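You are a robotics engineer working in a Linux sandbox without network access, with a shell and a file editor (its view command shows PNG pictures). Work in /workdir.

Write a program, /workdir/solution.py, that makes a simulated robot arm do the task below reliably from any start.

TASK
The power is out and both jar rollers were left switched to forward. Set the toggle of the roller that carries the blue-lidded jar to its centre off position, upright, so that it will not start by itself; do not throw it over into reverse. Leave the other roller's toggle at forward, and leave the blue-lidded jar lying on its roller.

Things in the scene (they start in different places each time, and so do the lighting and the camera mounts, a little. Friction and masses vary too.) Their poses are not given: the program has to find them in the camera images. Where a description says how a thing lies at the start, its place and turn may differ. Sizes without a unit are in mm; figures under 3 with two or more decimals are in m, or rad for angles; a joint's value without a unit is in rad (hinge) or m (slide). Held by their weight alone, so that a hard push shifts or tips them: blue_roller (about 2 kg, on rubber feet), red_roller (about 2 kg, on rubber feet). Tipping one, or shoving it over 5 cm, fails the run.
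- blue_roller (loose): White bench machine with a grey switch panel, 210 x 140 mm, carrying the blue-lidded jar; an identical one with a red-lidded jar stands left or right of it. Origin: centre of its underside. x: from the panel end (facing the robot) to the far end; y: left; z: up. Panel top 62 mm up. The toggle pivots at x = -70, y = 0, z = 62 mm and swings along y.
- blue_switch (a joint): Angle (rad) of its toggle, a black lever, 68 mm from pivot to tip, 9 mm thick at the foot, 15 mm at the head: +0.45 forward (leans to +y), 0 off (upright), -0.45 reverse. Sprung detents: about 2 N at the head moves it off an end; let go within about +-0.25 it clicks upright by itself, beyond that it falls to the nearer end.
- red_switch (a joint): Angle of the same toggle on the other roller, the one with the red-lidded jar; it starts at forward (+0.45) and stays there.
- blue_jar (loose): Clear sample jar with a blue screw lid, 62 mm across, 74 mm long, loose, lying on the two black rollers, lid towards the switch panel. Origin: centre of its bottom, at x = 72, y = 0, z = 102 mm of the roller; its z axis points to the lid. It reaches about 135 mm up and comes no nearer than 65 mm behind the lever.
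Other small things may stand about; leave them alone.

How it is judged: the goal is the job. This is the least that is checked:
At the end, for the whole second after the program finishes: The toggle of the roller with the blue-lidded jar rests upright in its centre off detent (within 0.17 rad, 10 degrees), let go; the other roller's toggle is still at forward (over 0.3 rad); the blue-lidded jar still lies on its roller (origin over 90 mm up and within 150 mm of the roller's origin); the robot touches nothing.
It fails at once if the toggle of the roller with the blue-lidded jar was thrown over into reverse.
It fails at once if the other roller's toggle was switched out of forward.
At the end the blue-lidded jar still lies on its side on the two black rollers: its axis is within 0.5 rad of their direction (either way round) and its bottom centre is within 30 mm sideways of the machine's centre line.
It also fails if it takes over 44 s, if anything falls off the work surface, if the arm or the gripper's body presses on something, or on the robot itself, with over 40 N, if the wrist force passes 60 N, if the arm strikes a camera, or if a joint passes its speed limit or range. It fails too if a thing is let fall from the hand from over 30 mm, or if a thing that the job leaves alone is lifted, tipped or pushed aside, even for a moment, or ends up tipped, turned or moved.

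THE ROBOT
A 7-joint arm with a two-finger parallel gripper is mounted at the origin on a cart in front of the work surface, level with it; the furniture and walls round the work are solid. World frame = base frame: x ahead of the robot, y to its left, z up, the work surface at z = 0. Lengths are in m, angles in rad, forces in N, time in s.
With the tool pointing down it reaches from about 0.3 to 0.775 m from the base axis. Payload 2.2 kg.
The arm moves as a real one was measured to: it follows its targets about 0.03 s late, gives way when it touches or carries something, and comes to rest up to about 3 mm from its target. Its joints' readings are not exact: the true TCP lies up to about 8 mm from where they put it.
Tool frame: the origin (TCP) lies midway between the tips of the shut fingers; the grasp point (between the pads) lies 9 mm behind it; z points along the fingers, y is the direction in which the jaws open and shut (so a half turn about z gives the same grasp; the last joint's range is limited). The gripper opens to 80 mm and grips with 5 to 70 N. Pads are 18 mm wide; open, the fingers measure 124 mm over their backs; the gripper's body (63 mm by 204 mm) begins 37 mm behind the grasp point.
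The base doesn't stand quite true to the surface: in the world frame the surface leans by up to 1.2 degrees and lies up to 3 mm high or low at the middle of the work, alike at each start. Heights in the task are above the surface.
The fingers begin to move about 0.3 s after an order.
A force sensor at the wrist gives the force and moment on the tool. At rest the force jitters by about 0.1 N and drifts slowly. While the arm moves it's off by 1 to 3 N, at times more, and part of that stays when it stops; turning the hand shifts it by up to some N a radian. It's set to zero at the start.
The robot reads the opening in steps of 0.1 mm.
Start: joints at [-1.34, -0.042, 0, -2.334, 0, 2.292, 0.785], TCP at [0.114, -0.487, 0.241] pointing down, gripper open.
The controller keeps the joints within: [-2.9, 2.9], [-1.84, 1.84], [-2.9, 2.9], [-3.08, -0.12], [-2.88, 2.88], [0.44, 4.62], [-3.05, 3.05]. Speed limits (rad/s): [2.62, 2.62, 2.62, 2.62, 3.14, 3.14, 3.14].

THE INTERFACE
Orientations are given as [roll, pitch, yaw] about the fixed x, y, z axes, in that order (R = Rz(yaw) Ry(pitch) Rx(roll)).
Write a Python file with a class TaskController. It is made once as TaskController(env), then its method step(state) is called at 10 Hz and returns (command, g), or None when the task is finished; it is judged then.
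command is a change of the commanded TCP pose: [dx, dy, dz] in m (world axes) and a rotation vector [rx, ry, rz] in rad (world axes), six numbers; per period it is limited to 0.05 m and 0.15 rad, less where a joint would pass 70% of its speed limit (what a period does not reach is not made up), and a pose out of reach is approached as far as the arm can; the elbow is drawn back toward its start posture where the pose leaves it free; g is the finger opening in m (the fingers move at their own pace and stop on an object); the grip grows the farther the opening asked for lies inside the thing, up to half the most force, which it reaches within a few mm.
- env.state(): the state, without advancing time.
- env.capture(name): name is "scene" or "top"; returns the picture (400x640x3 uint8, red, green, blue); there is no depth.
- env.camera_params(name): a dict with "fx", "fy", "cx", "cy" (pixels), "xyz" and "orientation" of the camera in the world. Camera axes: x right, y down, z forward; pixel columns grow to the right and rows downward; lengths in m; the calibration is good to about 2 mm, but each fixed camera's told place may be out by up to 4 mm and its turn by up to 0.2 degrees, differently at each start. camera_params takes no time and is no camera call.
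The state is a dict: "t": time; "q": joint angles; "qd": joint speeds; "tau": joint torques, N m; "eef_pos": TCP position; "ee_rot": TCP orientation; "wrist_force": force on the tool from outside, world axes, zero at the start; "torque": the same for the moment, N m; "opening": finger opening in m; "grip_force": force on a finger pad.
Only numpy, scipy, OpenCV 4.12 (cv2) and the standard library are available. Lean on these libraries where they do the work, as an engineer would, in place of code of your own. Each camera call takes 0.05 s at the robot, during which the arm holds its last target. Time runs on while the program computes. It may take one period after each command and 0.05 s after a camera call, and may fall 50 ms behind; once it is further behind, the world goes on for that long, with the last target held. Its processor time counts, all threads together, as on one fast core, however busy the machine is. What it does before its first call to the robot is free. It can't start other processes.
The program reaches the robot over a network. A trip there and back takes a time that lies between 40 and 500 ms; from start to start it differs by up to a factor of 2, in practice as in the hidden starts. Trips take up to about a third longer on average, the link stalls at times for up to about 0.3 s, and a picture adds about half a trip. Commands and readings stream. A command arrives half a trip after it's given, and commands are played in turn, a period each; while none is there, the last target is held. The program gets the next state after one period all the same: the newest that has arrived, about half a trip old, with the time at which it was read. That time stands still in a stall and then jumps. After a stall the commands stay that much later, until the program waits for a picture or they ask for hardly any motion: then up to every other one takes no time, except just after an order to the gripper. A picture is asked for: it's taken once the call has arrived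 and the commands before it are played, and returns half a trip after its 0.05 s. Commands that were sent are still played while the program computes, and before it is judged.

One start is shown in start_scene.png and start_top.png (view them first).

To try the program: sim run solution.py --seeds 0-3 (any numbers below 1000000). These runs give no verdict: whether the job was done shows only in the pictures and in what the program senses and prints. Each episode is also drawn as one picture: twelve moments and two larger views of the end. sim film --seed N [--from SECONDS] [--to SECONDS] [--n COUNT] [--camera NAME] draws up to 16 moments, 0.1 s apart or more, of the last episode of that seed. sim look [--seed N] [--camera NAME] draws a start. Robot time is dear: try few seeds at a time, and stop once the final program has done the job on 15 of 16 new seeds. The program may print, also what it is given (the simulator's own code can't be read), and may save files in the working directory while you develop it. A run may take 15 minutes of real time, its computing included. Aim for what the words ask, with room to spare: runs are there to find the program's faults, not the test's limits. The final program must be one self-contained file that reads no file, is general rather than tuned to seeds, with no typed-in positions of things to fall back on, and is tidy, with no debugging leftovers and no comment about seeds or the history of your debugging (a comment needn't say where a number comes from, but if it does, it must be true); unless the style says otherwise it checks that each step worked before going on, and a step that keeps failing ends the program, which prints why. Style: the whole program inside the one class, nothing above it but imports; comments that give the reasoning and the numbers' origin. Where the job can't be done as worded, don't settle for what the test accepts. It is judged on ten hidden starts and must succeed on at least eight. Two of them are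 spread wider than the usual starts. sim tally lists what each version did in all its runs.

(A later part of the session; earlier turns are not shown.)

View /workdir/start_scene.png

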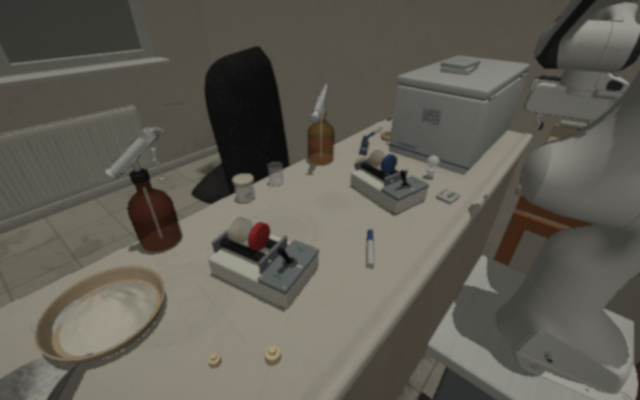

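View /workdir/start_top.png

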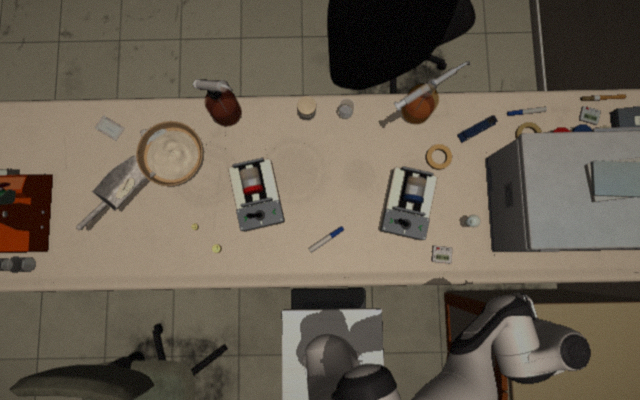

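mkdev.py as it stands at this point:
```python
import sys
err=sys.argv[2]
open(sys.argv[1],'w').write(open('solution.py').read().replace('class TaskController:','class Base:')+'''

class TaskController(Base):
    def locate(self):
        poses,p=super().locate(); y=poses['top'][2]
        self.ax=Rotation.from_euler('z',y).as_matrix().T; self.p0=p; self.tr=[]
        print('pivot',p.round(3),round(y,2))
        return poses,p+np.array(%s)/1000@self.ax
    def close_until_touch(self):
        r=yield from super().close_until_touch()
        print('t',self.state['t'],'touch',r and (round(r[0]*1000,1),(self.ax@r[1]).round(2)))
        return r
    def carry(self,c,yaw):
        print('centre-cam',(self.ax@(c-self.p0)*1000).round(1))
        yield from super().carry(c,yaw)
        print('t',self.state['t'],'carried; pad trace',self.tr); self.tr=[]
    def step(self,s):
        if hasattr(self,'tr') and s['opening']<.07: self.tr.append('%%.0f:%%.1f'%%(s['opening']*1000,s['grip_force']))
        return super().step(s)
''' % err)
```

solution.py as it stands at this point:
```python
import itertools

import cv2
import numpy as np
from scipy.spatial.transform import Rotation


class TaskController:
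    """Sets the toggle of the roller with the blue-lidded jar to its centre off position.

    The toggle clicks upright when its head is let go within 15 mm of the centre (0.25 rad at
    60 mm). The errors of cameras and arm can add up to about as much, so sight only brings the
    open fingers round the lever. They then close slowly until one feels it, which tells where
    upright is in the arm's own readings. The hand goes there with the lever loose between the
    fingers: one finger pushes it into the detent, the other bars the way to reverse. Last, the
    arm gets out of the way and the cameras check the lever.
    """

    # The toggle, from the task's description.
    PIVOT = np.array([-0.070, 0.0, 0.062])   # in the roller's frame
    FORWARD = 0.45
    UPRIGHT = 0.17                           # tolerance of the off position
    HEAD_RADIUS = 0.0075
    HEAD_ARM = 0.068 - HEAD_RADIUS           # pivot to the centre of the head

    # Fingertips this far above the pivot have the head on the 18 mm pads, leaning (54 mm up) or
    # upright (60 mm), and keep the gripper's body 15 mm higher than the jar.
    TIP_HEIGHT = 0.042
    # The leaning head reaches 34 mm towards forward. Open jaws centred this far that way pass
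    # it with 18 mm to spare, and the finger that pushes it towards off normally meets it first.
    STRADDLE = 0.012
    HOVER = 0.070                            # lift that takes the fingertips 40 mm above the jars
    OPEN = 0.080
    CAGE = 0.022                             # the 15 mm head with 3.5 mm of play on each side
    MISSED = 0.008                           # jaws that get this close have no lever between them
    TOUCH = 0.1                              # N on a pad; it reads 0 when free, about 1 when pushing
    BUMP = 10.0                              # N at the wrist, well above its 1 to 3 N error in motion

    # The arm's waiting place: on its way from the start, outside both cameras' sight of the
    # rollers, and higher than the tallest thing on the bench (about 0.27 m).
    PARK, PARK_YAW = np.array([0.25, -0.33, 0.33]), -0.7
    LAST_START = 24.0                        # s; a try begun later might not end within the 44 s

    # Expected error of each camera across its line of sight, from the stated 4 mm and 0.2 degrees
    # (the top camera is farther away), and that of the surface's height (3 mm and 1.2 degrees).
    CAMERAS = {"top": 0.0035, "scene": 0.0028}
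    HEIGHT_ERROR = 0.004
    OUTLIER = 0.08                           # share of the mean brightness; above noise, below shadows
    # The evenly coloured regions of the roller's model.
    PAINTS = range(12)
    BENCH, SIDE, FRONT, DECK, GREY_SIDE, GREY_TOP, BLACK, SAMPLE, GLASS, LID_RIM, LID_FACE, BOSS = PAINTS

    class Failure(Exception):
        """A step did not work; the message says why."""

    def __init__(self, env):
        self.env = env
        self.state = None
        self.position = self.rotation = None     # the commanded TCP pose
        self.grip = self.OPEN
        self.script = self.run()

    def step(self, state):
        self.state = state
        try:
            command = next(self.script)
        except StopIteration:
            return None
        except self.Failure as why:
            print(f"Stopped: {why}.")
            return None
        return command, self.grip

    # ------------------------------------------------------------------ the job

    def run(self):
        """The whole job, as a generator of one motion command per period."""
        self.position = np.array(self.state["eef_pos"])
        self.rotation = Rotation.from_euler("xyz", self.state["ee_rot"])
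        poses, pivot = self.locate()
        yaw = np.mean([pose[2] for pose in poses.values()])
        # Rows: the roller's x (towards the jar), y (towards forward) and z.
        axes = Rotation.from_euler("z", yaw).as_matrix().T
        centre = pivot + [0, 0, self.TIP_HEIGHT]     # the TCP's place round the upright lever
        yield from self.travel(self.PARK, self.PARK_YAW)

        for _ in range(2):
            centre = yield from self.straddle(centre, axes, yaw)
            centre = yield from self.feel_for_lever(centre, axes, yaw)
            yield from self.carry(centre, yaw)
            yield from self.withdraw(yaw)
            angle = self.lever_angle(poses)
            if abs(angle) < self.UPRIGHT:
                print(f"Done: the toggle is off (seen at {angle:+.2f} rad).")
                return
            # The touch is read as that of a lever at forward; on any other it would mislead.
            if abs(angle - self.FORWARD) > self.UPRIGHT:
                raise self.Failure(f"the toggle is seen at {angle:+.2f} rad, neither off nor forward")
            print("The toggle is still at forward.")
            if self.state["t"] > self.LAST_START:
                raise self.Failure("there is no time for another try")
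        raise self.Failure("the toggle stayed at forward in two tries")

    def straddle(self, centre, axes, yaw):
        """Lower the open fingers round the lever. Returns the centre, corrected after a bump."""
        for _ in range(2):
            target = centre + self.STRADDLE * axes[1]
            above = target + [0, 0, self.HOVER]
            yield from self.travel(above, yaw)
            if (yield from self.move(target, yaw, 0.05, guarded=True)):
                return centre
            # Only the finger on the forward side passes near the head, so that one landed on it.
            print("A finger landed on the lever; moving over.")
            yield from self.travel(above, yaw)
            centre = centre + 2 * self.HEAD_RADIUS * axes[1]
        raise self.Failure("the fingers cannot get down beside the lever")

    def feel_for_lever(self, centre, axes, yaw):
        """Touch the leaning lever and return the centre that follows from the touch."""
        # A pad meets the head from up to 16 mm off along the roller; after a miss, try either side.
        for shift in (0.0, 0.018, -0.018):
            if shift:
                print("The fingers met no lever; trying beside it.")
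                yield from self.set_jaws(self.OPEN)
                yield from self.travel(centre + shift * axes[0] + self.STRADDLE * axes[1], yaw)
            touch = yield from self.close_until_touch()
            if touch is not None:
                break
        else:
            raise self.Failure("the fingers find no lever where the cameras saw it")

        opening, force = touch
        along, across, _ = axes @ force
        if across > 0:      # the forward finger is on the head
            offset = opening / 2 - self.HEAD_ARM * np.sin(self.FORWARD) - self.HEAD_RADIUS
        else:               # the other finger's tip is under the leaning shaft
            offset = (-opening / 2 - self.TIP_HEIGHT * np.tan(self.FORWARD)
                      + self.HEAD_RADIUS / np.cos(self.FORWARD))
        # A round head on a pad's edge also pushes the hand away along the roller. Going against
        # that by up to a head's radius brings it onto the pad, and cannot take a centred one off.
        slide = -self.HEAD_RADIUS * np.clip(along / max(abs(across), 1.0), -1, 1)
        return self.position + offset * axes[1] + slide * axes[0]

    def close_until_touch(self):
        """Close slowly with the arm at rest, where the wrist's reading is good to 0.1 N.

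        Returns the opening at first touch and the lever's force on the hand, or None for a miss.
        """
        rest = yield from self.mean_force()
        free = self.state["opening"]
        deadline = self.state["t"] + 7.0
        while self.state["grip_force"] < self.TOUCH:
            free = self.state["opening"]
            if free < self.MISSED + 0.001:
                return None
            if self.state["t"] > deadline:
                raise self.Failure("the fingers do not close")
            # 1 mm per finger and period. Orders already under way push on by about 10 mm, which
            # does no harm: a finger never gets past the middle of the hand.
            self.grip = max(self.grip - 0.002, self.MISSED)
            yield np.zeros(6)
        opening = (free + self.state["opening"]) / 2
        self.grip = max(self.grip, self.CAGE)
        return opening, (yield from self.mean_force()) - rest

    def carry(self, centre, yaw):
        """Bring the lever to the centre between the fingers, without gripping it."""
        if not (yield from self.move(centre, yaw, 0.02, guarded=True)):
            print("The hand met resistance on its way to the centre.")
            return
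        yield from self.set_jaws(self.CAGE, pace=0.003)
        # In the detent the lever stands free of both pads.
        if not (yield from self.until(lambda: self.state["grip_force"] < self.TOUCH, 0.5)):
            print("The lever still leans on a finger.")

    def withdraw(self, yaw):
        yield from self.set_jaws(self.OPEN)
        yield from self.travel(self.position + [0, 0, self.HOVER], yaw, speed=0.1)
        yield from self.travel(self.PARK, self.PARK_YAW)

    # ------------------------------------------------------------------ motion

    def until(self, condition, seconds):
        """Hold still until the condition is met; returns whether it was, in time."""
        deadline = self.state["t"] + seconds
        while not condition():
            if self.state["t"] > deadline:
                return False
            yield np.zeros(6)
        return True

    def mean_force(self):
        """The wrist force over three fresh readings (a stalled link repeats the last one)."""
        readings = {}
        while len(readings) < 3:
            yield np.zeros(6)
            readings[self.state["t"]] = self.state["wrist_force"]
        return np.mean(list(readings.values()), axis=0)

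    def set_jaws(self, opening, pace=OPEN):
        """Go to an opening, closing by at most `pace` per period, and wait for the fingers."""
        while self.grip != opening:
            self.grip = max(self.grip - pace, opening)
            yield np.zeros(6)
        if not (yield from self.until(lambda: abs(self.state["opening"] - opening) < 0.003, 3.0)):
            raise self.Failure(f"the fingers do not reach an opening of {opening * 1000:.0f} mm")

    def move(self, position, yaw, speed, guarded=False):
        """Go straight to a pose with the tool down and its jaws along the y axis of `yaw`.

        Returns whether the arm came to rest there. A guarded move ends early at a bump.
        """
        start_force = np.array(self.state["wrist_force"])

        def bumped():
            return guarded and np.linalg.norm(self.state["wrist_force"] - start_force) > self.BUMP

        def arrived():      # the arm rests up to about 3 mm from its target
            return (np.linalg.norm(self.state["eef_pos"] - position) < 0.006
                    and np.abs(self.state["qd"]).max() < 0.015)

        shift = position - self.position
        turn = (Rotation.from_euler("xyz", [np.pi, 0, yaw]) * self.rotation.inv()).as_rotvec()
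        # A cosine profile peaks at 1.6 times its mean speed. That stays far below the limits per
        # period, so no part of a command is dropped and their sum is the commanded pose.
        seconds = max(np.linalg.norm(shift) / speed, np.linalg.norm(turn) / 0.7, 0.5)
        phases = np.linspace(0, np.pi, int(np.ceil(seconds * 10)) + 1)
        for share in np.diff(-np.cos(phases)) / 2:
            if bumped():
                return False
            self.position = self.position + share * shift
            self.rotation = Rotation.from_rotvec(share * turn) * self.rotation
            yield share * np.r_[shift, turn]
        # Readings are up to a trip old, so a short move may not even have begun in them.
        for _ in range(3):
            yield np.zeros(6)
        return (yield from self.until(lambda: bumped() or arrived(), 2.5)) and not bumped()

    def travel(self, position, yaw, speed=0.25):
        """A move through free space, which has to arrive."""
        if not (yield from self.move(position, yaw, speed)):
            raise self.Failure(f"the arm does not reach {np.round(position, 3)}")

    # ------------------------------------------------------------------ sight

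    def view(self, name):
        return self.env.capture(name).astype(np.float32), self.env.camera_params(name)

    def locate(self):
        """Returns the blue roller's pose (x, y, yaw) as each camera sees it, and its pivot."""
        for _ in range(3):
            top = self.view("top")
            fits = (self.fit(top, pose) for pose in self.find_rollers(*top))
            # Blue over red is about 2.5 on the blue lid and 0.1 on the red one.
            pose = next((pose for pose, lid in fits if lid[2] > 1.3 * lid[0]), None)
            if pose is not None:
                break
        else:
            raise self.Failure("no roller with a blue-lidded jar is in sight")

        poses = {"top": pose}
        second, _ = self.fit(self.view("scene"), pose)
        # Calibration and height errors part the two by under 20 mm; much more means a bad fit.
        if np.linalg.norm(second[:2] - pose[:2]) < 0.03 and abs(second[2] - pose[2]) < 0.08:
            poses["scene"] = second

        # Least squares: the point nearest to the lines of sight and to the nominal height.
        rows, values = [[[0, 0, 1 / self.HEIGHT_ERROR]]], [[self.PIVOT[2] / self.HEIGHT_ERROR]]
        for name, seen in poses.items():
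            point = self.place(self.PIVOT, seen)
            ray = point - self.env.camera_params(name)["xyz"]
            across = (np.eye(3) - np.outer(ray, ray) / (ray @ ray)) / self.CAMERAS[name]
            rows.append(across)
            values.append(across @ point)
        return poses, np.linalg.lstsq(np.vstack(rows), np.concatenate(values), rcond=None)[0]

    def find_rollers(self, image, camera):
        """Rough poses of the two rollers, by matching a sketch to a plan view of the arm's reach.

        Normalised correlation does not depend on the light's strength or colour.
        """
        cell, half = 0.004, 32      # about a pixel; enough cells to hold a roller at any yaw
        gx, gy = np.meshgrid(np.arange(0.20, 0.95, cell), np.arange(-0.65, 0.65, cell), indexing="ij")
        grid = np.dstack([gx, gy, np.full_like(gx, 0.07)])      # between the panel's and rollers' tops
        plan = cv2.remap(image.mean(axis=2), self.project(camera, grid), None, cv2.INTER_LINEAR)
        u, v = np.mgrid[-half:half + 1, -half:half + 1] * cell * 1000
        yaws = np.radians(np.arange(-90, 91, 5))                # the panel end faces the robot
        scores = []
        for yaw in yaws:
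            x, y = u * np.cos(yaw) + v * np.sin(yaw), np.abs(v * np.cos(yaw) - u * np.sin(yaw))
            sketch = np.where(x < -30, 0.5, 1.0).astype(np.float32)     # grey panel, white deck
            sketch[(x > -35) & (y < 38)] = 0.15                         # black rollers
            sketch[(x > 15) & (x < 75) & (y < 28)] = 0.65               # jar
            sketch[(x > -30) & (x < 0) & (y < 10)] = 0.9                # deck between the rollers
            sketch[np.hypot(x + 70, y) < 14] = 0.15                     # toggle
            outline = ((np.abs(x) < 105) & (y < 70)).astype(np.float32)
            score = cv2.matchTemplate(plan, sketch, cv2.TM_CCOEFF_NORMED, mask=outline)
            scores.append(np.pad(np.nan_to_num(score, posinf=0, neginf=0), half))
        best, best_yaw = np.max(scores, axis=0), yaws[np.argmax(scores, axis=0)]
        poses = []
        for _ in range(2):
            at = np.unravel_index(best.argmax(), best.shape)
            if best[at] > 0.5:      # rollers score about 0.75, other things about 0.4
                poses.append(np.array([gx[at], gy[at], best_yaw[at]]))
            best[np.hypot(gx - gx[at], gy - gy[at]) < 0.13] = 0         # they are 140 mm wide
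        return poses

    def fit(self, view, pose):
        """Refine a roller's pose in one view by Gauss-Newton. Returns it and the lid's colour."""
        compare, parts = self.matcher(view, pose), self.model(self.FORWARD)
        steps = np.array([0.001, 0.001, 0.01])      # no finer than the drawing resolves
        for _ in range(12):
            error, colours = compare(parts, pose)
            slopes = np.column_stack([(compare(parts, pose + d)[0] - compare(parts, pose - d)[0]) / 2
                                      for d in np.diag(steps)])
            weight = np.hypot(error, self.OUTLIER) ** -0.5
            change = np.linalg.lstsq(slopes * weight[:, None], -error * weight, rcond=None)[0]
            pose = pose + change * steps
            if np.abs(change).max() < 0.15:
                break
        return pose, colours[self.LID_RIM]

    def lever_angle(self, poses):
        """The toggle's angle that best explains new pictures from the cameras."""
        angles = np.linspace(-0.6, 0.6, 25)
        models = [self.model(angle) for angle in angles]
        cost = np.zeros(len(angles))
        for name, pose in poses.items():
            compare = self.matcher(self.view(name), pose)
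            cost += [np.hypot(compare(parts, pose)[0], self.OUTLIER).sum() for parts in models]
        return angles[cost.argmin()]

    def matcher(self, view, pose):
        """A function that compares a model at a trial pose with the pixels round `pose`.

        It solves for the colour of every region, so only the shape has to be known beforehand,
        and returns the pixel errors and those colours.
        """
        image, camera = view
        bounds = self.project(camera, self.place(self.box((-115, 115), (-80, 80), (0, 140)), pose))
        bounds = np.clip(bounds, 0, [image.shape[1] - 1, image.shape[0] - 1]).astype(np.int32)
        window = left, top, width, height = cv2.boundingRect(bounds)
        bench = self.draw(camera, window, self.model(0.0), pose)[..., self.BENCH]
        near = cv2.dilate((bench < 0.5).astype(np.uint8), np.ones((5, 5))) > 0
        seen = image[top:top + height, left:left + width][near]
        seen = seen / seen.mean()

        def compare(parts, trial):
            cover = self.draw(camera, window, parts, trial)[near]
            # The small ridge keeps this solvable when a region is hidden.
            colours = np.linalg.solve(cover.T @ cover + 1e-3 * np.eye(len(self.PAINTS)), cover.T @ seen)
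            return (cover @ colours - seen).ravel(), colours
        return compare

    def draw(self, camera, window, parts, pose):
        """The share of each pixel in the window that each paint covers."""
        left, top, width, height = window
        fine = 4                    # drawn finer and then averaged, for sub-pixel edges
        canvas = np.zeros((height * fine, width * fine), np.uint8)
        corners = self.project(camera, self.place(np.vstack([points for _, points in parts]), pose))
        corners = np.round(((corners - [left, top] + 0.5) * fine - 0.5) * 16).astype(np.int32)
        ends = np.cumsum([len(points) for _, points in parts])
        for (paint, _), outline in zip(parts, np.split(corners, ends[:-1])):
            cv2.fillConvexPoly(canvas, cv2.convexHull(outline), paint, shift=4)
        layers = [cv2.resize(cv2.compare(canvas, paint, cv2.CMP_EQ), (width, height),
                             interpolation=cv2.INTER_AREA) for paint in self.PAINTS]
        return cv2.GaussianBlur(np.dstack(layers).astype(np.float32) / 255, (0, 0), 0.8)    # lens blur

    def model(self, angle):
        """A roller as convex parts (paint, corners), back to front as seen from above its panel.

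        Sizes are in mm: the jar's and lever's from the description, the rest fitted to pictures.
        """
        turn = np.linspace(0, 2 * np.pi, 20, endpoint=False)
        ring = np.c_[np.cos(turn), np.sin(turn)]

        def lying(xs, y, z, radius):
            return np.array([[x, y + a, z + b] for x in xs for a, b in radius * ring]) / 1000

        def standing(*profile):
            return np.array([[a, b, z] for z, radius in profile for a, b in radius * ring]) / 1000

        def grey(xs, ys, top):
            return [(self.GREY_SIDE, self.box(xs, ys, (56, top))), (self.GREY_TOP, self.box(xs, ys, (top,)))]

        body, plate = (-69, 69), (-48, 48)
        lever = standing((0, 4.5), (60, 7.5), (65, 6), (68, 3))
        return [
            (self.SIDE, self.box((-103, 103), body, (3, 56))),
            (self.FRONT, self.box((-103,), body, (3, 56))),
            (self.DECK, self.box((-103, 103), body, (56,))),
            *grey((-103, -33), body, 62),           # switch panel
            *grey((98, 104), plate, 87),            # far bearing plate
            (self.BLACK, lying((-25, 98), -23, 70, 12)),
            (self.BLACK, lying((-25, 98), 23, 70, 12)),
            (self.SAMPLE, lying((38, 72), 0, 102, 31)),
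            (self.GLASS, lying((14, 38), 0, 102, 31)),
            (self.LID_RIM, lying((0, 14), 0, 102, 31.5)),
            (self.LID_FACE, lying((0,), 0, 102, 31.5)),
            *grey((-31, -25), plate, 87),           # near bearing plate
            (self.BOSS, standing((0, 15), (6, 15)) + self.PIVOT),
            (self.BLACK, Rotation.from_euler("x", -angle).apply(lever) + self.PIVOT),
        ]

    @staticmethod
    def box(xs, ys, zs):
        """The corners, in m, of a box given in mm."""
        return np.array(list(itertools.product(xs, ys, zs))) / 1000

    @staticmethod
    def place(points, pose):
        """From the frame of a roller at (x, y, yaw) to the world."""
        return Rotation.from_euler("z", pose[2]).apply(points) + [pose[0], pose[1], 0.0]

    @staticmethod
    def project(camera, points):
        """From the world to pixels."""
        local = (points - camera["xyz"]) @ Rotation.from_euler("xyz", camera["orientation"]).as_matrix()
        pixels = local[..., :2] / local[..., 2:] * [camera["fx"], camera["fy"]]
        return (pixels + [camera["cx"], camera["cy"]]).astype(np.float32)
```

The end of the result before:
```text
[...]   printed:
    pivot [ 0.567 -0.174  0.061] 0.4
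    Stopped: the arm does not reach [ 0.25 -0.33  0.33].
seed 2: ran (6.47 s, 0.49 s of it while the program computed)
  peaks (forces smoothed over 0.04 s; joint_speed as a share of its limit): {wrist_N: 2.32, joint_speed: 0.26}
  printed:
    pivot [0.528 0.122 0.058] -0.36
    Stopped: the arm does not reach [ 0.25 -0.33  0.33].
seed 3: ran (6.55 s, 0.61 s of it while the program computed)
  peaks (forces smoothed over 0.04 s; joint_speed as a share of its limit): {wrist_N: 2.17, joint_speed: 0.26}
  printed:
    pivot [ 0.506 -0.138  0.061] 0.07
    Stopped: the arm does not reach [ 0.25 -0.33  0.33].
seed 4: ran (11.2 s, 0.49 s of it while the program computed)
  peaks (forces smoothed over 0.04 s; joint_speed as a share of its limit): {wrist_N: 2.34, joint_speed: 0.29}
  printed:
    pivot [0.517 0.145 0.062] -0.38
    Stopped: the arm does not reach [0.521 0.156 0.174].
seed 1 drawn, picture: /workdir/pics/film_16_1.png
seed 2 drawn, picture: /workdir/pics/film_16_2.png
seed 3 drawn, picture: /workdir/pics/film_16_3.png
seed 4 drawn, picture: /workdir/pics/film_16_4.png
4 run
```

```bash
cd /workdir; cp dev0.py dbg.py; cat >> dbg.py <<'E'
    def step(self,s):
        if self.position is not None: print(round(s['t'],2),((s['eef_pos']-self.position)*1000).round(1),np.round(s['qd'],3))
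        return super().step(s)
E
sim run dbg.py --seeds 1
```

```text
seed 1: ran (6.37 s, 0.55 s of it while the program computed)
  peaks (forces smoothed over 0.04 s; joint_speed as a share of its limit): {'wrist_N': 2.32, 'joint_speed': 0.24}
  printed:
    pivot [ 0.567 -0.174  0.061] 0.4
    1.18 [-3.3 -3.8 -2.2] [ 0.    -0.     0.     0.     0.001  0.    -0.001]
    1.28 [-12.9 -14.9  -8.5] [ 0.001  0.     0.009  0.001 -0.001 -0.    -0.034]
    1.38 [-24.9 -30.7 -17.4] [ 0.068 -0.121  0.069 -0.076  0.001 -0.047 -0.241]
    1.47 [-35.8 -44.9 -25.8] [ 0.18  -0.382  0.143 -0.223 -0.001 -0.164 -0.241]
    1.58 [-37.8 -48.5 -26.6] [ 0.283 -0.615  0.195 -0.319  0.037 -0.26  -0.224]
    1.68 [-40.7 -51.1 -27.4] [ 0.334 -0.63   0.217 -0.296  0.099 -0.333 -0.474]
    1.77 [-40.6 -50.7 -27.6] [ 0.415 -0.627  0.239 -0.24   0.122 -0.37  -0.433]
    1.88 [-31.8 -40.8 -22.1] [ 0.452 -0.564  0.219 -0.143  0.126 -0.404 -0.358]
    1.98 [-22.8 -29.2 -15.4] [ 0.364 -0.405  0.145 -0.06   0.11  -0.325 -0.08 ]
    2.08 [-15.4 -19.4  -9.8] [ 0.283 -0.215  0.074  0.001  0.072 -0.233 -0.405]
    2.18 [-4.3 -6.6 -3.7] [ 0.259 -0.151  0.052  0.007  0.038 -0.148 -0.111]
    2.28 [1.3 0.2 0. ] [ 0.078 -0.059 -0.     0.    -0.    -0.059  0.   ]
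    2.38 [0.9 0.3 0.4] [ 0.     0.012 -0.07   0.001  0.    -0.003 -0.   ]
    2.48 [-0.9 -1.   0.1] [ 0.044  0.008 -0.058  0.001  0.     0.    -0.015]
    2.58 [-0.1 -0.4  0.1] [ 0.073 -0.001 -0.039 -0.003 -0.016  0.     0.003]
    2.68 [ 0.4 -0.   0.2] [ 0.049 -0.001 -0.052  0.001 -0.029  0.     0.024]
    2.78 [-0.1 -0.3  0.3] [ 0.043 -0.001 -0.053  0.002 -0.019 -0.001  0.005]
    2.88 [-0.2 -0.4  0.3] [ 0.051  0.003 -0.043 -0.002 -0.022 -0.     0.02 ]
    2.98 [-0.  -0.3  0.3] [ 0.05   0.002 -0.041  0.003 -0.021 -0.001  0.022]
    3.08 [ 0.  -0.2  0.3] [ 0.043  0.001 -0.044  0.    -0.02   0.     0.014]
    3.18 [-0.1 -0.3  0.3] [ 0.042  0.001 -0.041  0.001 -0.018  0.     0.014]
    3.28 [-0.1 -0.3  0.3] [ 0.044  0.002 -0.039  0.001 -0.018  0.001  0.015]
    3.38 [-0.  -0.2  0.3] [ 0.041  0.003 -0.036  0.001 -0.018  0.001  0.015]
    3.48 [-0.1 -0.2  0.3] [ 0.037 -0.    -0.034 -0.001 -0.017 -0.001  0.012]
    3.58 [-0.1 -0.2  0.3] [ 0.036  0.003 -0.032 -0.001 -0.014 -0.001  0.014]
    3.68 [-0.1 -0.2  0.3] [ 0.035  0.001 -0.033  0.001 -0.014 -0.001  0.013]
    3.78 [-0.1 -0.2  0.3] [ 0.034  0.002 -0.032 -0.    -0.016  0.001  0.012]
    3.88 [-0.1 -0.2  0.3] [ 0.032  0.001 -0.031  0.    -0.013  0.     0.012]
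    3.97 [-0.1 -0.2  0.3] [ 0.03   0.    -0.028 -0.001 -0.013 -0.001  0.012]
    4.08 [-0.1 -0.2  0.3] [ 0.032  0.001 -0.025  0.002 -0.013  0.     0.01 ]
    4.17 [-0.1 -0.2  0.3] [ 0.029  0.001 -0.027 -0.001 -0.011  0.002  0.012]
    4.28 [-0.1 -0.2  0.3] [ 0.027  0.002 -0.025  0.001 -0.011  0.002  0.009]
    4.38 [-0.1 -0.2  0.3] [ 0.025 -0.001 -0.022 -0.001 -0.009 -0.001  0.008]
    4.47 [-0.1 -0.2  0.3] [ 0.024  0.    -0.022 -0.001 -0.011 -0.001  0.008]
    4.58 [-0.1 -0.2  0.3] [ 0.023  0.001 -0.022 -0.    -0.009 -0.001  0.007]
    4.67 [-0.1 -0.2  0.3] [ 0.023 -0.001 -0.023 -0.    -0.007  0.001  0.007]
    4.78 [-0.1 -0.2  0.3] [ 0.023  0.    -0.021  0.001 -0.01   0.001  0.007]
    4.88 [-0.1 -0.2  0.3] [ 0.018 -0.001 -0.019 -0.002 -0.007 -0.001  0.01 ]
    Stopped: the arm does not reach [ 0.25 -0.33  0.33].
seed 1 drawn, picture: /workdir/pics/film_17_1.png
1 run
```

```bash
cd /workdir; python3 - <<'E'
s=open('solution.py').read()
s=s.replace('''            return (np.linalg.norm(self.state["eef_pos"] - position) < 0.006
                    and np.abs(self.state["qd"]).max() < 0.015)
''','''            return np.linalg.norm(self.state["eef_pos"] - position) < 0.006
''')
s=s.replace('''        # Readings are up to a trip old, so a short move may not even have begun in them.
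        for _ in range(3):
            yield np.zeros(6)
        return (yield from self.until(lambda: bumped() or arrived(), 2.5)) and not bumped()
''','''        if not (yield from self.until(lambda: bumped() or arrived(), 2.5)) or bumped():
            return False
        for _ in range(4):      # the last few mm
            yield np.zeros(6)
        return not bumped()
''')
s=s.replace('''            # Blue over red is about 2.5 on the blue lid and 0.1 on the red one.
            pose = next((pose for pose, lid in fits if lid[2] > 1.3 * lid[0]), None)''','''            # Even in glare, blue over red is above 1.7 on the blue lid and below 0.3 on the red one.
            pose = next((pose for pose, lid in fits if lid[2] > lid[0]), None)''')
open('solution.py','w').write(s)
E
python3 mkdev.py dev0.py "[0,0,0]"; sim run dev0.py --seeds 1-4 | sed "s/'//g"
```

```text
seed 1: ran (18.85 s, 0.67 s of it while the program computed)
  peaks (forces smoothed over 0.04 s; joint_speed as a share of its limit): {wrist_N: 6.34, joint_speed: 0.32}
  printed:
    pivot [ 0.567 -0.174  0.061] 0.4
    t 10.4667 touch (25.1, array([ 1.42, -3.61, -1.67]))
    centre-cam [ -2.9 -12.5  42. ]
    t 12.1833 carried; pad trace [68:0.0, 66:0.0, 64:0.0, 62:0.0, 60:0.0, 58:0.0, 56:0.0, 54:0.0, 52:0.0, 50:0.0, 48:0.0, 46:0.0, 44:0.0, 42:0.0, 40:0.0, 38:0.0, 36:0.0, 34:0.0, 32:0.0, 30:0.0, 28:0.0, 26:0.0, 24:0.3, 22:4.3, 21:21.3, 19:26.6, 19:26.9, 20:15.6, 22:4.5, 22:2.9, 22:1.9, 22:1.0, 22:1.0, 22:0.9, 22:0.6, 22:0.0, 22:0.0, 22:0.0, 22:0.0, 22:0.0, 22:0.0, 22:0.0, 22:0.0]
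    Done: the toggle is off (seen at +0.00 rad).
seed 2: ran (19.85 s, 0.87 s of it while the program computed)
  peaks (forces smoothed over 0.04 s; joint_speed as a share of its limit): {wrist_N: 2.9, joint_speed: 0.3}
  printed:
    pivot [0.528 0.122 0.058] -0.36
    t 10.8833 touch (35.5, array([0.7 , 2.04, 0.42]))
    centre-cam [-2.6 -4.1 42. ]
    t 12.2917 carried; pad trace [68:0.0, 66:0.0, 64:0.0, 63:0.0, 60:0.0, 58:0.0, 56:0.0, 54:0.0, 52:0.0, 50:0.0, 48:0.0, 46:0.0, 44:0.0, 42:0.0, 40:0.0, 38:0.0, 37:0.0, 34:0.5, 32:0.7, 30:0.8, 29:0.9, 26:0.9, 24:0.9, 24:0.9, 24:1.0, 24:1.0, 24:0.8, 24:0.2, 24:0.0, 24:0.0, 24:0.0, 24:0.0, 24:0.0, 24:0.0, 24:0.0]
    Done: the toggle is off (seen at +0.05 rad).
seed 3: ran (18.59 s, 0.48 s of it while the program computed)
  peaks (forces smoothed over 0.04 s; joint_speed as a share of its limit): {wrist_N: 5.54, joint_speed: 0.28}
  printed:
    pivot [ 0.506 -0.138  0.061] 0.07
    t 9.7417 touch (42.6, array([-1.56,  2.62,  1.74]))
    centre-cam [ 4.5 -0.5 42. ]
    t 11.7333 carried; pad trace [70:0.0, 68:0.0, 66:0.0, 64:0.0, 62:0.0, 60:0.0, 58:0.0, 56:0.0, 53:0.0, 52:0.0, 50:0.0, 48:0.0, 46:0.0, 44:0.0, 42:0.5, 40:1.0, 38:1.6, 36:1.8, 34:2.0, 32:2.0, 30:0.9, 30:0.9, 30:0.9, 30:0.7, 30:0.4, 30:0.0, 30:0.0, 30:0.0, 30:0.0, 30:0.0, 30:0.0, 30:0.0, 30:0.0, 30:0.0, 30:0.0, 30:0.0, 27:0.0, 24:0.0]
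    Done: the toggle is off (seen at +0.00 rad).
seed 4: ran (21.42 s, 0.89 s of it while the program computed)
  peaks (forces smoothed over 0.04 s; joint_speed as a share of its limit): {wrist_N: 6.24, joint_speed: 0.3}
  printed:
    pivot [0.517 0.145 0.062] -0.38
    t 11.3417 touch (41.9, array([-0.06,  1.45,  0.77]))
    centre-cam [ 0.3 -0.9 42. ]
    t 13.35 carried; pad trace [69:0.0, 67:0.0, 65:0.0, 63:0.0, 62:0.0, 59:0.0, 57:0.0, 55:0.0, 53:0.0, 51:0.0, 49:0.0, 47:0.0, 45:0.0, 43:0.0, 41:0.7, 40:0.8, 37:1.0, 35:1.3, 34:1.5, 31:1.6, 29:1.6, 28:1.7, 28:1.8, 28:2.1, 28:1.6, 28:0.1, 28:0.0, 28:0.0, 28:0.0, 28:0.0, 28:0.0, 28:0.0, 28:0.0, 28:0.0, 28:0.0, 28:0.0, 27:0.0, 24:0.0]
    Done: the toggle is off (seen at +0.00 rad).
seed 1 drawn, picture: /workdir/pics/film_21_1.png
seed 2 drawn, picture: /workdir/pics/film_21_2.png
seed 3 drawn, picture: /workdir/pics/film_21_3.png
seed 4 drawn, picture: /workdir/pics/film_21_4.png
4 run
```

```bash
cd /workdir; python3 - <<'E'
s=open('solution.py').read()
s=s.replace('''        if across > 0:      # the forward finger is on the head
''','''        # Mistaking the finger could send the lever into reverse. The other finger presses the
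        # lever against its end stop, so it is only believed at a clear force, not at a graze.
        if across > -0.7:   # the forward finger is on the head
''')
open('solution.py','w').write(s)
E
i=0; for e in "[13,0,0]" "[-14,5,-8]" "[-24,0,0]" "[0,-22,0]" "[0,16,8]"; do i=$((i+1)); python3 mkdev.py dev$i.py "$e"; echo "== $e"; sim run dev$i.py --seeds 4 | sed "s/'//g; s/[0-9]*:0.0, //g"; done
```

```text
== [13,0,0]
seed 4: ran (21.38 s, 0.86 s of it while the program computed)
  peaks (forces smoothed over 0.04 s; joint_speed as a share of its limit): {wrist_N: 6.27, joint_speed: 0.31}
  printed:
    pivot [0.517 0.145 0.062] -0.38
    t 11.3417 touch (41.9, array([-0.08,  1.44,  0.74]))
    centre-cam [13.4 -0.9 42. ]
    t 13.35 carried; pad trace [41:0.6, 40:0.8, 37:1.0, 35:1.3, 34:1.6, 31:1.6, 29:1.6, 28:1.7, 28:1.9, 28:2.1, 28:1.6, 28:0.1, 24:0.0]
    Done: the toggle is off (seen at +0.00 rad).
seed 4 drawn, picture: /workdir/pics/film_22_4.png
1 run
== [-14,5,-8]
seed 4: ran (28.46 s, 0.82 s of it while the program computed)
  peaks (forces smoothed over 0.04 s; joint_speed as a share of its limit): {wrist_N: 6.29, joint_speed: 0.31}
  printed:
    pivot [0.517 0.145 0.062] -0.38
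    t 12.75 touch None
    The fingers met no lever; trying beside it.
    t 19.15 touch (26.5, array([-0.17,  0.71,  2.16]))
    centre-cam [ 5.2 -3.6 34. ]
    t 20.6417 carried; pad trace [25:0.7, 23:0.8, 21:2.9, 20:21.1, 18:27.9, 18:27.7, 19:4.9, 22:0.7, 22:0.8, 22:1.0, 22:1.2, 22:1.1, 22:0.4, 22:0.0]
    Done: the toggle is off (seen at +0.00 rad).
seed 4 drawn, picture: /workdir/pics/film_23_4.png
1 run
== [-24,0,0]
seed 4: ran (28.37 s, 0.82 s of it while the program computed)
  peaks (forces smoothed over 0.04 s; joint_speed as a share of its limit): {wrist_N: 6.2, joint_speed: 0.3}
  printed:
    pivot [0.517 0.145 0.062] -0.38
    t 12.75 touch None
    The fingers met no lever; trying beside it.
    t 18.5167 touch (38.4, array([0.24, 1.96, 0.48]))
    centre-cam [-6.9 -2.6 42. ]
    t 20.45 carried; pad trace [38:0.6, 36:0.6, 34:0.9, 32:0.9, 30:1.3, 28:1.5, 26:1.5, 26:1.6, 26:1.9, 26:1.9, 26:0.9, 26:0.4, 23:0.0]
    Done: the toggle is off (seen at +0.00 rad).
seed 4 drawn, picture: /workdir/pics/film_24_4.png
1 run
== [0,-22,0]
seed 4: ran (24.46 s, 0.84 s of it while the program computed)
  peaks (forces smoothed over 0.04 s; joint_speed as a share of its limit): {wrist_N: 6.7, joint_speed: 0.31}
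  printed:
    pivot [0.517 0.145 0.062] -0.38
    A finger landed on the lever; moving over.
    t 14.25 touch (55.9, array([0.34, 2.11, 0.9 ]))
    centre-cam [-1.2 -0.9 42. ]
    t 16.55 carried; pad trace [55:0.7, 53:0.8, 51:1.1, 49:1.3, 48:1.7, 45:1.7, 43:1.8, 42:1.9, 42:2.0, 42:2.2, 42:2.0, 42:0.9, 42:0.1, 23:0.0]
    Done: the toggle is off (seen at +0.00 rad).
seed 4 drawn, picture: /workdir/pics/film_25_4.png
1 run
== [0,16,8]
seed 4: ran (21.26 s, 0.83 s of it while the program computed)
  peaks (forces smoothed over 0.04 s; joint_speed as a share of its limit): {wrist_N: 7.11, joint_speed: 0.32}
  printed:
    pivot [0.517 0.145 0.062] -0.38
    t 12.0417 touch (28.1, array([-1.23, -4.84,  1.34]))
    centre-cam [ 1.9  2.  50. ]
    The hand met resistance on its way to the centre.
    t 13.2417 carried; pad trace [27:0.8, 25:1.6, 23:2.3, 21:2.9, 19:3.4, 17:18.5, 16:33.0, 19:1.6, 22:1.2, 22:0.5, 22:0.1, 22:1.0, 22:1.4, 22:1.8, 22:2.0]
    Done: the toggle is off (seen at +0.00 rad).
seed 4 drawn, picture: /workdir/pics/film_26_4.png
1 run
```

```bash
cd /workdir; python3 - <<'E'
s=open('solution.py').read()
def rep(a,b):
    global s
    assert a in s,a
    s=s.replace(a,b)
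rep('''        self.grip = self.OPEN
        self.script''','''        self.rest_force = None                   # the wrist's reading while nothing is touched
        self.grip = self.OPEN
        self.script''')
rep('''            yield from self.travel(above, yaw)
            if (yield''','''            yield from self.travel(above, yaw)
            self.rest_force = yield from self.mean_force()
            if (yield''')
rep("        rest = yield from self.mean_force()","        self.rest_force = yield from self.mean_force()")
rep("(yield from self.mean_force()) - rest","(yield from self.mean_force()) - self.rest_force")
rep('''        start_force = np.array(self.state["wrist_force"])

''','')
rep('- start_force)','- self.rest_force)')
rep('''            # 1 mm per finger and period. Orders already under way push on by about 10 mm, which
            # does no harm: a finger never gets past the middle of the hand.
            self.grip = max(self.grip - 0.002, self.MISSED)
''','''            # 1 mm per finger and period. Orders already under way push on by up to 10 mm, so they
            # pause at the cage's width, short of a pinch, until the fingers get there untouched.
            narrowest = self.CAGE if free > self.CAGE + 0.001 else self.MISSED
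            self.grip = max(self.grip - 0.002, narrowest)
''')
open('solution.py','w').write(s)
E
i=0; for e in "[-9,0,0]" "[-11.5,0,0]" "[18,0,0]" "[21,0,0]" "[0,16,8]"; do i=$((i+1)); python3 mkdev.py dev$i.py "$e"; echo "== $e"; sim run dev$i.py --seeds 4 | sed "s/'//g; s/[0-9]*:0.0, //g"; done
```

```text
== [-9,0,0]
seed 4: ran (37.34 s, 1.04 s of it while the program computed)
  peaks (forces smoothed over 0.04 s; joint_speed as a share of its limit): {wrist_N: 13.16, joint_speed: 0.3}
  printed:
    pivot [0.517 0.145 0.062] -0.38
    t 12.35 touch (28.2, array([-0.16,  0.22,  0.21]))
    centre-cam [-7.8 -7.7 42. ]
    The lever still leans on a finger.
    t 14.4417 carried; pad trace [29:0.1, 27:0.1, 25:0.1, 23:0.1, 22:0.1, 22:0.1, 22:0.1, 22:0.1, 22:0.2, 22:0.4, 22:0.5, 22:0.8, 22:0.8, 22:1.1, 22:1.3, 22:1.7, 22:1.7, 22:2.0, 22:2.1, 22:2.1, 22:2.1, 22:2.1, 22:2.1, 22:2.1, 22:2.2, 22:2.2]
    The toggle is still at forward.
    t 28.8083 touch (50.7, array([-0.9 ,  1.22,  0.19]))
    centre-cam [-2.3 -4.2 42. ]
    The hand met resistance on its way to the centre.
    t 29.5 carried; pad trace [22:2.2, 22:2.2, 22:2.2, 22:2.2, 22:2.2, 24:1.9, 31:1.4, 42:0.8, 51:1.0, 62:1.0, 50:0.2, 47:0.5, 46:0.6, 44:0.7, 41:0.8, 40:0.8, 38:0.8, 38:1.2, 38:2.5, 38:3.5, 38:4.2]
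    The toggle is still at forward.
    Stopped: there is no time for another try.
seed 4 drawn, picture: /workdir/pics/film_27_4.png
1 run
== [-11.5,0,0]
seed 4: ran (29.07 s, 0.57 s of it while the program computed)
  peaks (forces smoothed over 0.04 s; joint_speed as a share of its limit): {wrist_N: 7.04, joint_speed: 0.33}
  printed:
    pivot [0.516 0.145 0.062] -0.38
    t 13.5417 touch None
    The fingers met no lever; trying beside it.
    t 19.2333 touch (42.3, array([0.72, 2.43, 0.76]))
    centre-cam [ 4.3 -0.7 42. ]
    t 21.2333 carried; pad trace [41:0.9, 39:0.9, 38:1.3, 36:1.5, 34:1.8, 32:2.0, 30:1.7, 30:1.8, 30:2.1, 30:2.3, 30:1.1, 24:0.0]
    Done: the toggle is off (seen at +0.00 rad).
seed 4 drawn, picture: /workdir/pics/film_28_4.png
1 run
== [18,0,0]
seed 4: ran (21.36 s, 0.55 s of it while the program computed)
  peaks (forces smoothed over 0.04 s; joint_speed as a share of its limit): {wrist_N: 7.14, joint_speed: 0.35}
  printed:
    pivot [0.516 0.145 0.062] -0.38
    t 11.5333 touch (40.5, array([-0.07,  1.67,  0.85]))
    centre-cam [18.3 -1.6 42. ]
    t 13.4417 carried; pad trace [39:0.7, 37:0.9, 36:1.1, 33:1.3, 31:1.4, 29:1.5, 27:1.6, 26:1.5, 26:1.5, 26:1.6, 26:0.7, 26:0.2, 25:0.0]
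    Done: the toggle is off (seen at +0.00 rad).
seed 4 drawn, picture: /workdir/pics/film_29_4.png
1 run
== [21,0,0]
seed 4: ran (21.05 s, 0.56 s of it while the program computed)
  peaks (forces smoothed over 0.04 s; joint_speed as a share of its limit): {wrist_N: 7.13, joint_speed: 0.35}
  printed:
    pivot [0.516 0.145 0.062] -0.38
    t 11.7333 touch (36.4, array([0.45, 1.62, 0.39]))
    centre-cam [18.9 -3.6 42. ]
    t 13.1417 carried; pad trace [36:0.5, 33:0.7, 31:0.7, 29:0.8, 27:0.9, 26:1.0, 23:0.9, 22:0.8, 22:0.7, 22:0.9, 22:1.1, 22:1.2, 22:1.1, 22:0.0]
    Done: the toggle is off (seen at +0.00 rad).
seed 4 drawn, picture: /workdir/pics/film_30_4.png
1 run
== [0,16,8]
seed 4: ran (21.92 s, 0.62 s of it while the program computed)
  peaks (forces smoothed over 0.04 s; joint_speed as a share of its limit): {wrist_N: 7.25, joint_speed: 0.34}
  printed:
    pivot [0.516 0.145 0.062] -0.38
    t 12.1417 touch (28.2, array([-1.05, -4.12,  0.95]))
    centre-cam [ 1.9  1.9 50. ]
    t 13.9417 carried; pad trace [27:0.7, 26:1.3, 23:2.3, 22:2.0, 22:2.1, 22:2.1, 22:2.1, 22:2.1, 22:1.8, 22:0.9, 22:0.1, 22:1.1, 22:1.4, 22:1.8, 22:2.0, 22:1.3, 22:0.1, 22:0.0]
    Done: the toggle is off (seen at +0.00 rad).
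seed 4 drawn, picture: /workdir/pics/film_31_4.png
1 run
```

```bash
cd /workdir; python3 - <<'E'
s=open('solution.py').read()
def rep(a,b):
    global s
    assert a in s,a
    s=s.replace(a,b)
rep('''    TOUCH = 0.1                              # N on a pad; it reads 0 when free, about 1 when pushing
''','''    TOUCH = 0.3                              # N on a pad; a graze reads 0.1, a push 0.5 to 2
''')
rep('''        along, across, _ = axes @ force
        # Mistaking''','''        # Mistaking''')
rep('''        if across > -0.7:   # the forward finger is on the head''','''        if force @ axes[1] > -0.7:      # the forward finger is on the head''')
rep('''        else:               # the other''','''        else:                           # the other''')
a=s.index("        # A round head on a pad's edge"); b=s.index("    def close_until_touch")
s=s[:a]+'''        slide = self.onto_pad(force, axes)
        if slide.any():     # sliding along the lever while pressing on it would wedge it
            yield from self.set_jaws(self.OPEN)
        return self.position + offset * axes[1] + slide

    def onto_pad(self, force, axes):
        """The shift along the roller that brings a head on a pad's edge onto its face, if any.

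        On the edge, the round head also pushes the hand away along the roller.
        """
        along, across, _ = axes @ force
        on_edge = abs(along) > max(0.5 * abs(across), 0.3)
        return -on_edge * np.sign(along) * self.HEAD_RADIUS * axes[0]

'''.replace('''        return -on_edge * np.sign(along) * self.HEAD_RADIUS * axes[0]''','''        return -np.sign(along) * self.HEAD_RADIUS * axes[0] if on_edge else np.zeros(3)''')+s[b:]
a=s.index("    def carry("); b=s.index("    def withdraw")
s=s[:a]+'''    def carry(self, centre, axes, yaw):
        """Bring the lever to the centre between the fingers, without gripping it.

        Returns the centre for another try, should the cameras show that one is needed.
        """
        if (yield from self.move(centre, yaw, 0.02, guarded=True)):
            yield from self.set_jaws(self.CAGE, pace=0.004)
            # In the detent the lever stands free of both pads.
            if (yield from self.until(lambda: self.state["grip_force"] < self.TOUCH, 0.5)):
                return centre
        print("The lever did not come free of the fingers.")
        force = (yield from self.mean_force()) - self.rest_force
        return centre + self.onto_pad(force, axes)

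'''+s[b:]
rep("            yield from self.carry(centre, yaw)","            centre = yield from self.carry(centre, axes, yaw)")
open('solution.py','w').write(s)
s=open('mkdev.py').read()
rep("def carry(self,c,yaw)","def carry(self,c,ax,yaw)");rep("yield from super().carry(c,yaw)","c=yield from super().carry(c,ax,yaw)")
rep("self.tr); self.tr=[]","self.tr); self.tr=[]; return c")
open('mkdev.py','w').write(s)
E
i=0; for e in "[-9,0,0]" "[-8,0,0]" "[-7,0,0]" "[23,0,0]"; do i=$((i+1)); python3 mkdev.py dev$i.py "$e"; echo "== $e"; sim run dev$i.py --seeds 4 | sed "s/'//g; s/[0-9]*:0.0, //g"; done
```

```text
== [-9,0,0]
seed 4: ran (27.56 s, 0.57 s of it while the program computed)
  peaks (forces smoothed over 0.04 s; joint_speed as a share of its limit): {wrist_N: 7.04, joint_speed: 0.33}
  printed:
    pivot [0.516 0.145 0.062] -0.38
    t 13.6333 touch (12.2, array([-0.5 ,  0.63,  0.45]))
    centre-cam [ -1.5 -15.7  42. ]
    The lever did not come free of the fingers.
    t 19.7333 carried; pad trace [29:0.1, 27:0.1, 26:0.1, 23:0.1, 22:0.1, 22:0.1, 22:0.1, 22:0.1, 22:0.1, 22:0.1, 22:0.1, 21:0.1, 19:0.2, 17:0.2, 15:0.2, 13:0.3, 11:0.3, 9:0.4, 8:0.3, 8:0.3, 8:0.4, 8:0.3, 8:0.3, 9:0.3, 17:0.7, 22:0.3, 23:0.1, 69:0.2, 44:0.4, 40:0.6, 37:0.9, 32:1.3, 27:1.4, 24:1.0, 22:0.7, 22:0.6, 22:0.6, 22:0.6, 22:0.6, 22:0.6, 22:0.6, 22:0.6, 22:0.6]
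    Done: the toggle is off (seen at +0.00 rad).
seed 4 drawn, picture: /workdir/pics/film_32_4.png
1 run
== [-8,0,0]
seed 4: ran (25.57 s, 0.8 s of it while the program computed)
  peaks (forces smoothed over 0.04 s; joint_speed as a share of its limit): {wrist_N: 7.93, joint_speed: 0.33}
  printed:
    pivot [0.517 0.145 0.062] -0.38
    t 12.2667 touch (33.7, array([-0.91,  1.43,  0.12]))
    centre-cam [-0.5 -5.  42. ]
    t 17.2583 carried; pad trace [35:0.1, 33:0.4, 31:0.5, 29:0.5, 27:0.7, 25:0.7, 23:0.8, 22:0.8, 22:0.8, 22:0.8, 22:0.8, 22:0.8, 25:0.8, 34:0.3, 70:1.2, 66:1.6, 62:1.8, 58:1.8, 54:1.3, 50:0.3, 23:0.0]
    Done: the toggle is off (seen at +0.00 rad).
seed 4 drawn, picture: /workdir/pics/film_33_4.png
1 run
== [-7,0,0]
seed 4: ran (21.85 s, 0.77 s of it while the program computed)
  peaks (forces smoothed over 0.04 s; joint_speed as a share of its limit): {wrist_N: 7.93, joint_speed: 0.33}
  printed:
    pivot [0.517 0.145 0.062] -0.38
    t 12.1583 touch (35.7, array([-0.39,  1.92,  0.83]))
    centre-cam [-7. -4. 42.]
    t 13.5583 carried; pad trace [37:0.2, 35:0.3, 33:0.6, 31:0.7, 29:0.9, 27:1.0, 25:1.1, 23:1.2, 22:1.2, 22:1.3, 22:1.7, 22:1.9, 22:1.0, 22:0.8, 22:0.0]
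    Done: the toggle is off (seen at +0.00 rad).
seed 4 drawn, picture: /workdir/pics/film_34_4.png
1 run
== [23,0,0]
seed 4: ran (28.28 s, 0.82 s of it while the program computed)
  peaks (forces smoothed over 0.04 s; joint_speed as a share of its limit): {wrist_N: 8.04, joint_speed: 0.33}
  printed:
    pivot [0.517 0.145 0.062] -0.38
    t 13.85 touch (15.8, array([0.71, 1.26, 0.21]))
    centre-cam [ 15.5 -13.9  42. ]
    The lever did not come free of the fingers.
    t 20.0583 carried; pad trace [29:0.1, 27:0.2, 25:0.3, 23:0.1, 22:0.1, 22:0.1, 22:0.1, 22:0.1, 22:0.1, 22:0.1, 22:0.1, 21:0.1, 19:0.2, 17:0.3, 15:0.4, 13:0.5, 11:0.4, 9:0.4, 8:0.5, 8:0.5, 8:0.5, 8:0.5, 10:0.3, 70:1.2, 66:0.3, 39:0.6, 34:0.6, 30:1.0, 26:1.2, 23:1.2, 22:1.1, 22:1.1, 22:1.1, 22:1.0, 22:1.1, 22:1.1, 22:1.1, 22:1.1, 22:1.1]
    Done: the toggle is off (seen at +0.00 rad).
seed 4 drawn, picture: /workdir/pics/film_35_4.png
1 run
```

```bash
cd /workdir; python3 - <<'E'
s=open('solution.py').read()
def rep(a,b):
    global s
    assert a in s,a
    s=s.replace(a,b)
rep('''    TOUCH = 0.3                              # N on a pad; a graze reads 0.1, a push 0.5 to 2
''','''    # The pad force is 0 when free. A finger that pushes the lever gets to 0.5 N and more at once;
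    # one whose edge only grazes the head slides past it at 0.1 to 0.3 N.
    TOUCH, PUSH = 0.03, 0.5
''')
a=s.index("        Returns the opening at first touch"); b=s.index("    def carry(")
s=s[:a]+'''        Returns the opening at first touch and the lever's force on the hand, or None for a miss
        or a graze.
        """
        self.rest_force = yield from self.mean_force()
        deadline = self.state["t"] + 7.0
        previous, first_touch = self.state["opening"], None
        while True:
            opening, pad = self.state["opening"], self.state["grip_force"]
            if first_touch is None and pad > self.TOUCH:
                first_touch = (previous + opening) / 2
            if pad > self.PUSH:
                break
            grazing = first_touch is not None and first_touch - opening > 0.007
            if grazing or opening < self.MISSED + 0.001:
                return None
            if self.state["t"] > deadline:
                raise self.Failure("the fingers do not close")
            # 1 mm per finger and period. Orders already under way push on by up to 10 mm, so they
            # pause at the cage's width, short of a pinch, until the fingers have got there.
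            narrowest = self.CAGE if opening > self.CAGE + 0.001 else self.MISSED
            self.grip = max(self.grip - 0.002, narrowest)
            previous = opening
            yield np.zeros(6)
        self.grip = max(self.grip, self.CAGE)
        return first_touch, (yield from self.mean_force()) - self.rest_force

'''+s[b:]
rep("The fingers met no lever; trying beside it.","The fingers got no hold on the lever; trying farther along the roller.")
open('solution.py','w').write(s)
E
i=0; for e in "[-9,0,0]" "[-8,0,0]" "[23,0,0]"; do i=$((i+1)); python3 mkdev.py dev$i.py "$e"; echo "== $e"; sim run dev$i.py --seeds 4 | sed "s/'//g; s/[0-9]*:0.0, //g"; done
```

```text
== [-9,0,0]
seed 4: ran (28.46 s, 0.8 s of it while the program computed)
  peaks (forces smoothed over 0.04 s; joint_speed as a share of its limit): {wrist_N: 7.92, joint_speed: 0.33}
  printed:
    pivot [0.517 0.145 0.062] -0.38
    t 12.4667 touch None
    The fingers got no hold on the lever; trying farther along the roller.
    t 18.2583 touch (41.6, array([0.34, 2.01, 0.87]))
    centre-cam [ 9. -1. 42.]
    t 20.2417 carried; pad trace [29:0.1, 27:0.1, 25:0.1, 23:0.1, 22:0.1, 22:0.1, 22:0.1, 22:0.1, 22:0.1, 22:0.1, 22:0.1, 25:0.3, 41:0.7, 39:0.7, 37:1.1, 35:1.2, 33:1.4, 31:1.7, 29:2.0, 28:1.9, 28:2.0, 28:2.3, 28:1.6, 28:0.1, 23:0.0]
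    Done: the toggle is off (seen at +0.00 rad).
seed 4 drawn, picture: /workdir/pics/film_36_4.png
1 run
== [-8,0,0]
seed 4: ran (25.57 s, 0.81 s of it while the program computed)
  peaks (forces smoothed over 0.04 s; joint_speed as a share of its limit): {wrist_N: 7.93, joint_speed: 0.33}
  printed:
    pivot [0.517 0.145 0.062] -0.38
    t 12.4667 touch (35.6, array([-1.17,  1.81,  0.32]))
    centre-cam [-0.5 -4.  42. ]
    t 17.3667 carried; pad trace [35:0.1, 33:0.4, 31:0.5, 29:0.5, 27:0.7, 25:0.7, 23:0.8, 22:0.8, 22:0.8, 22:0.8, 22:0.8, 22:0.8, 22:0.8, 22:0.8, 25:0.8, 34:0.3, 70:1.1, 66:1.3, 62:1.6, 58:1.9, 54:1.6, 50:1.1, 46:0.1, 23:0.0]
    Done: the toggle is off (seen at +0.00 rad).
seed 4 drawn, picture: /workdir/pics/film_37_4.png
1 run
== [23,0,0]
seed 4: ran (36.24 s, 0.78 s of it while the program computed)
  peaks (forces smoothed over 0.04 s; joint_speed as a share of its limit): {wrist_N: 8.04, joint_speed: 0.33}
  printed:
    pivot [0.517 0.145 0.062] -0.38
    t 12.4667 touch None
    The fingers got no hold on the lever; trying farther along the roller.
    t 20.1667 touch None
    The fingers got no hold on the lever; trying farther along the roller.
    t 25.95 touch (41.7, array([-0.08,  2.16,  1.25]))
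    centre-cam [ 5. -1. 42.]
    t 27.95 carried; pad trace [29:0.1, 27:0.2, 25:0.3, 23:0.1, 22:0.1, 22:0.1, 22:0.1, 22:0.1, 22:0.1, 22:0.1, 22:0.1, 41:0.6, 39:0.8, 37:1.1, 35:1.3, 33:1.7, 31:1.6, 29:1.8, 28:1.9, 28:2.1, 28:2.2, 28:1.5, 28:0.1, 23:0.0]
    Done: the toggle is off (seen at +0.00 rad).
seed 4 drawn, picture: /workdir/pics/film_38_4.png
1 run
```

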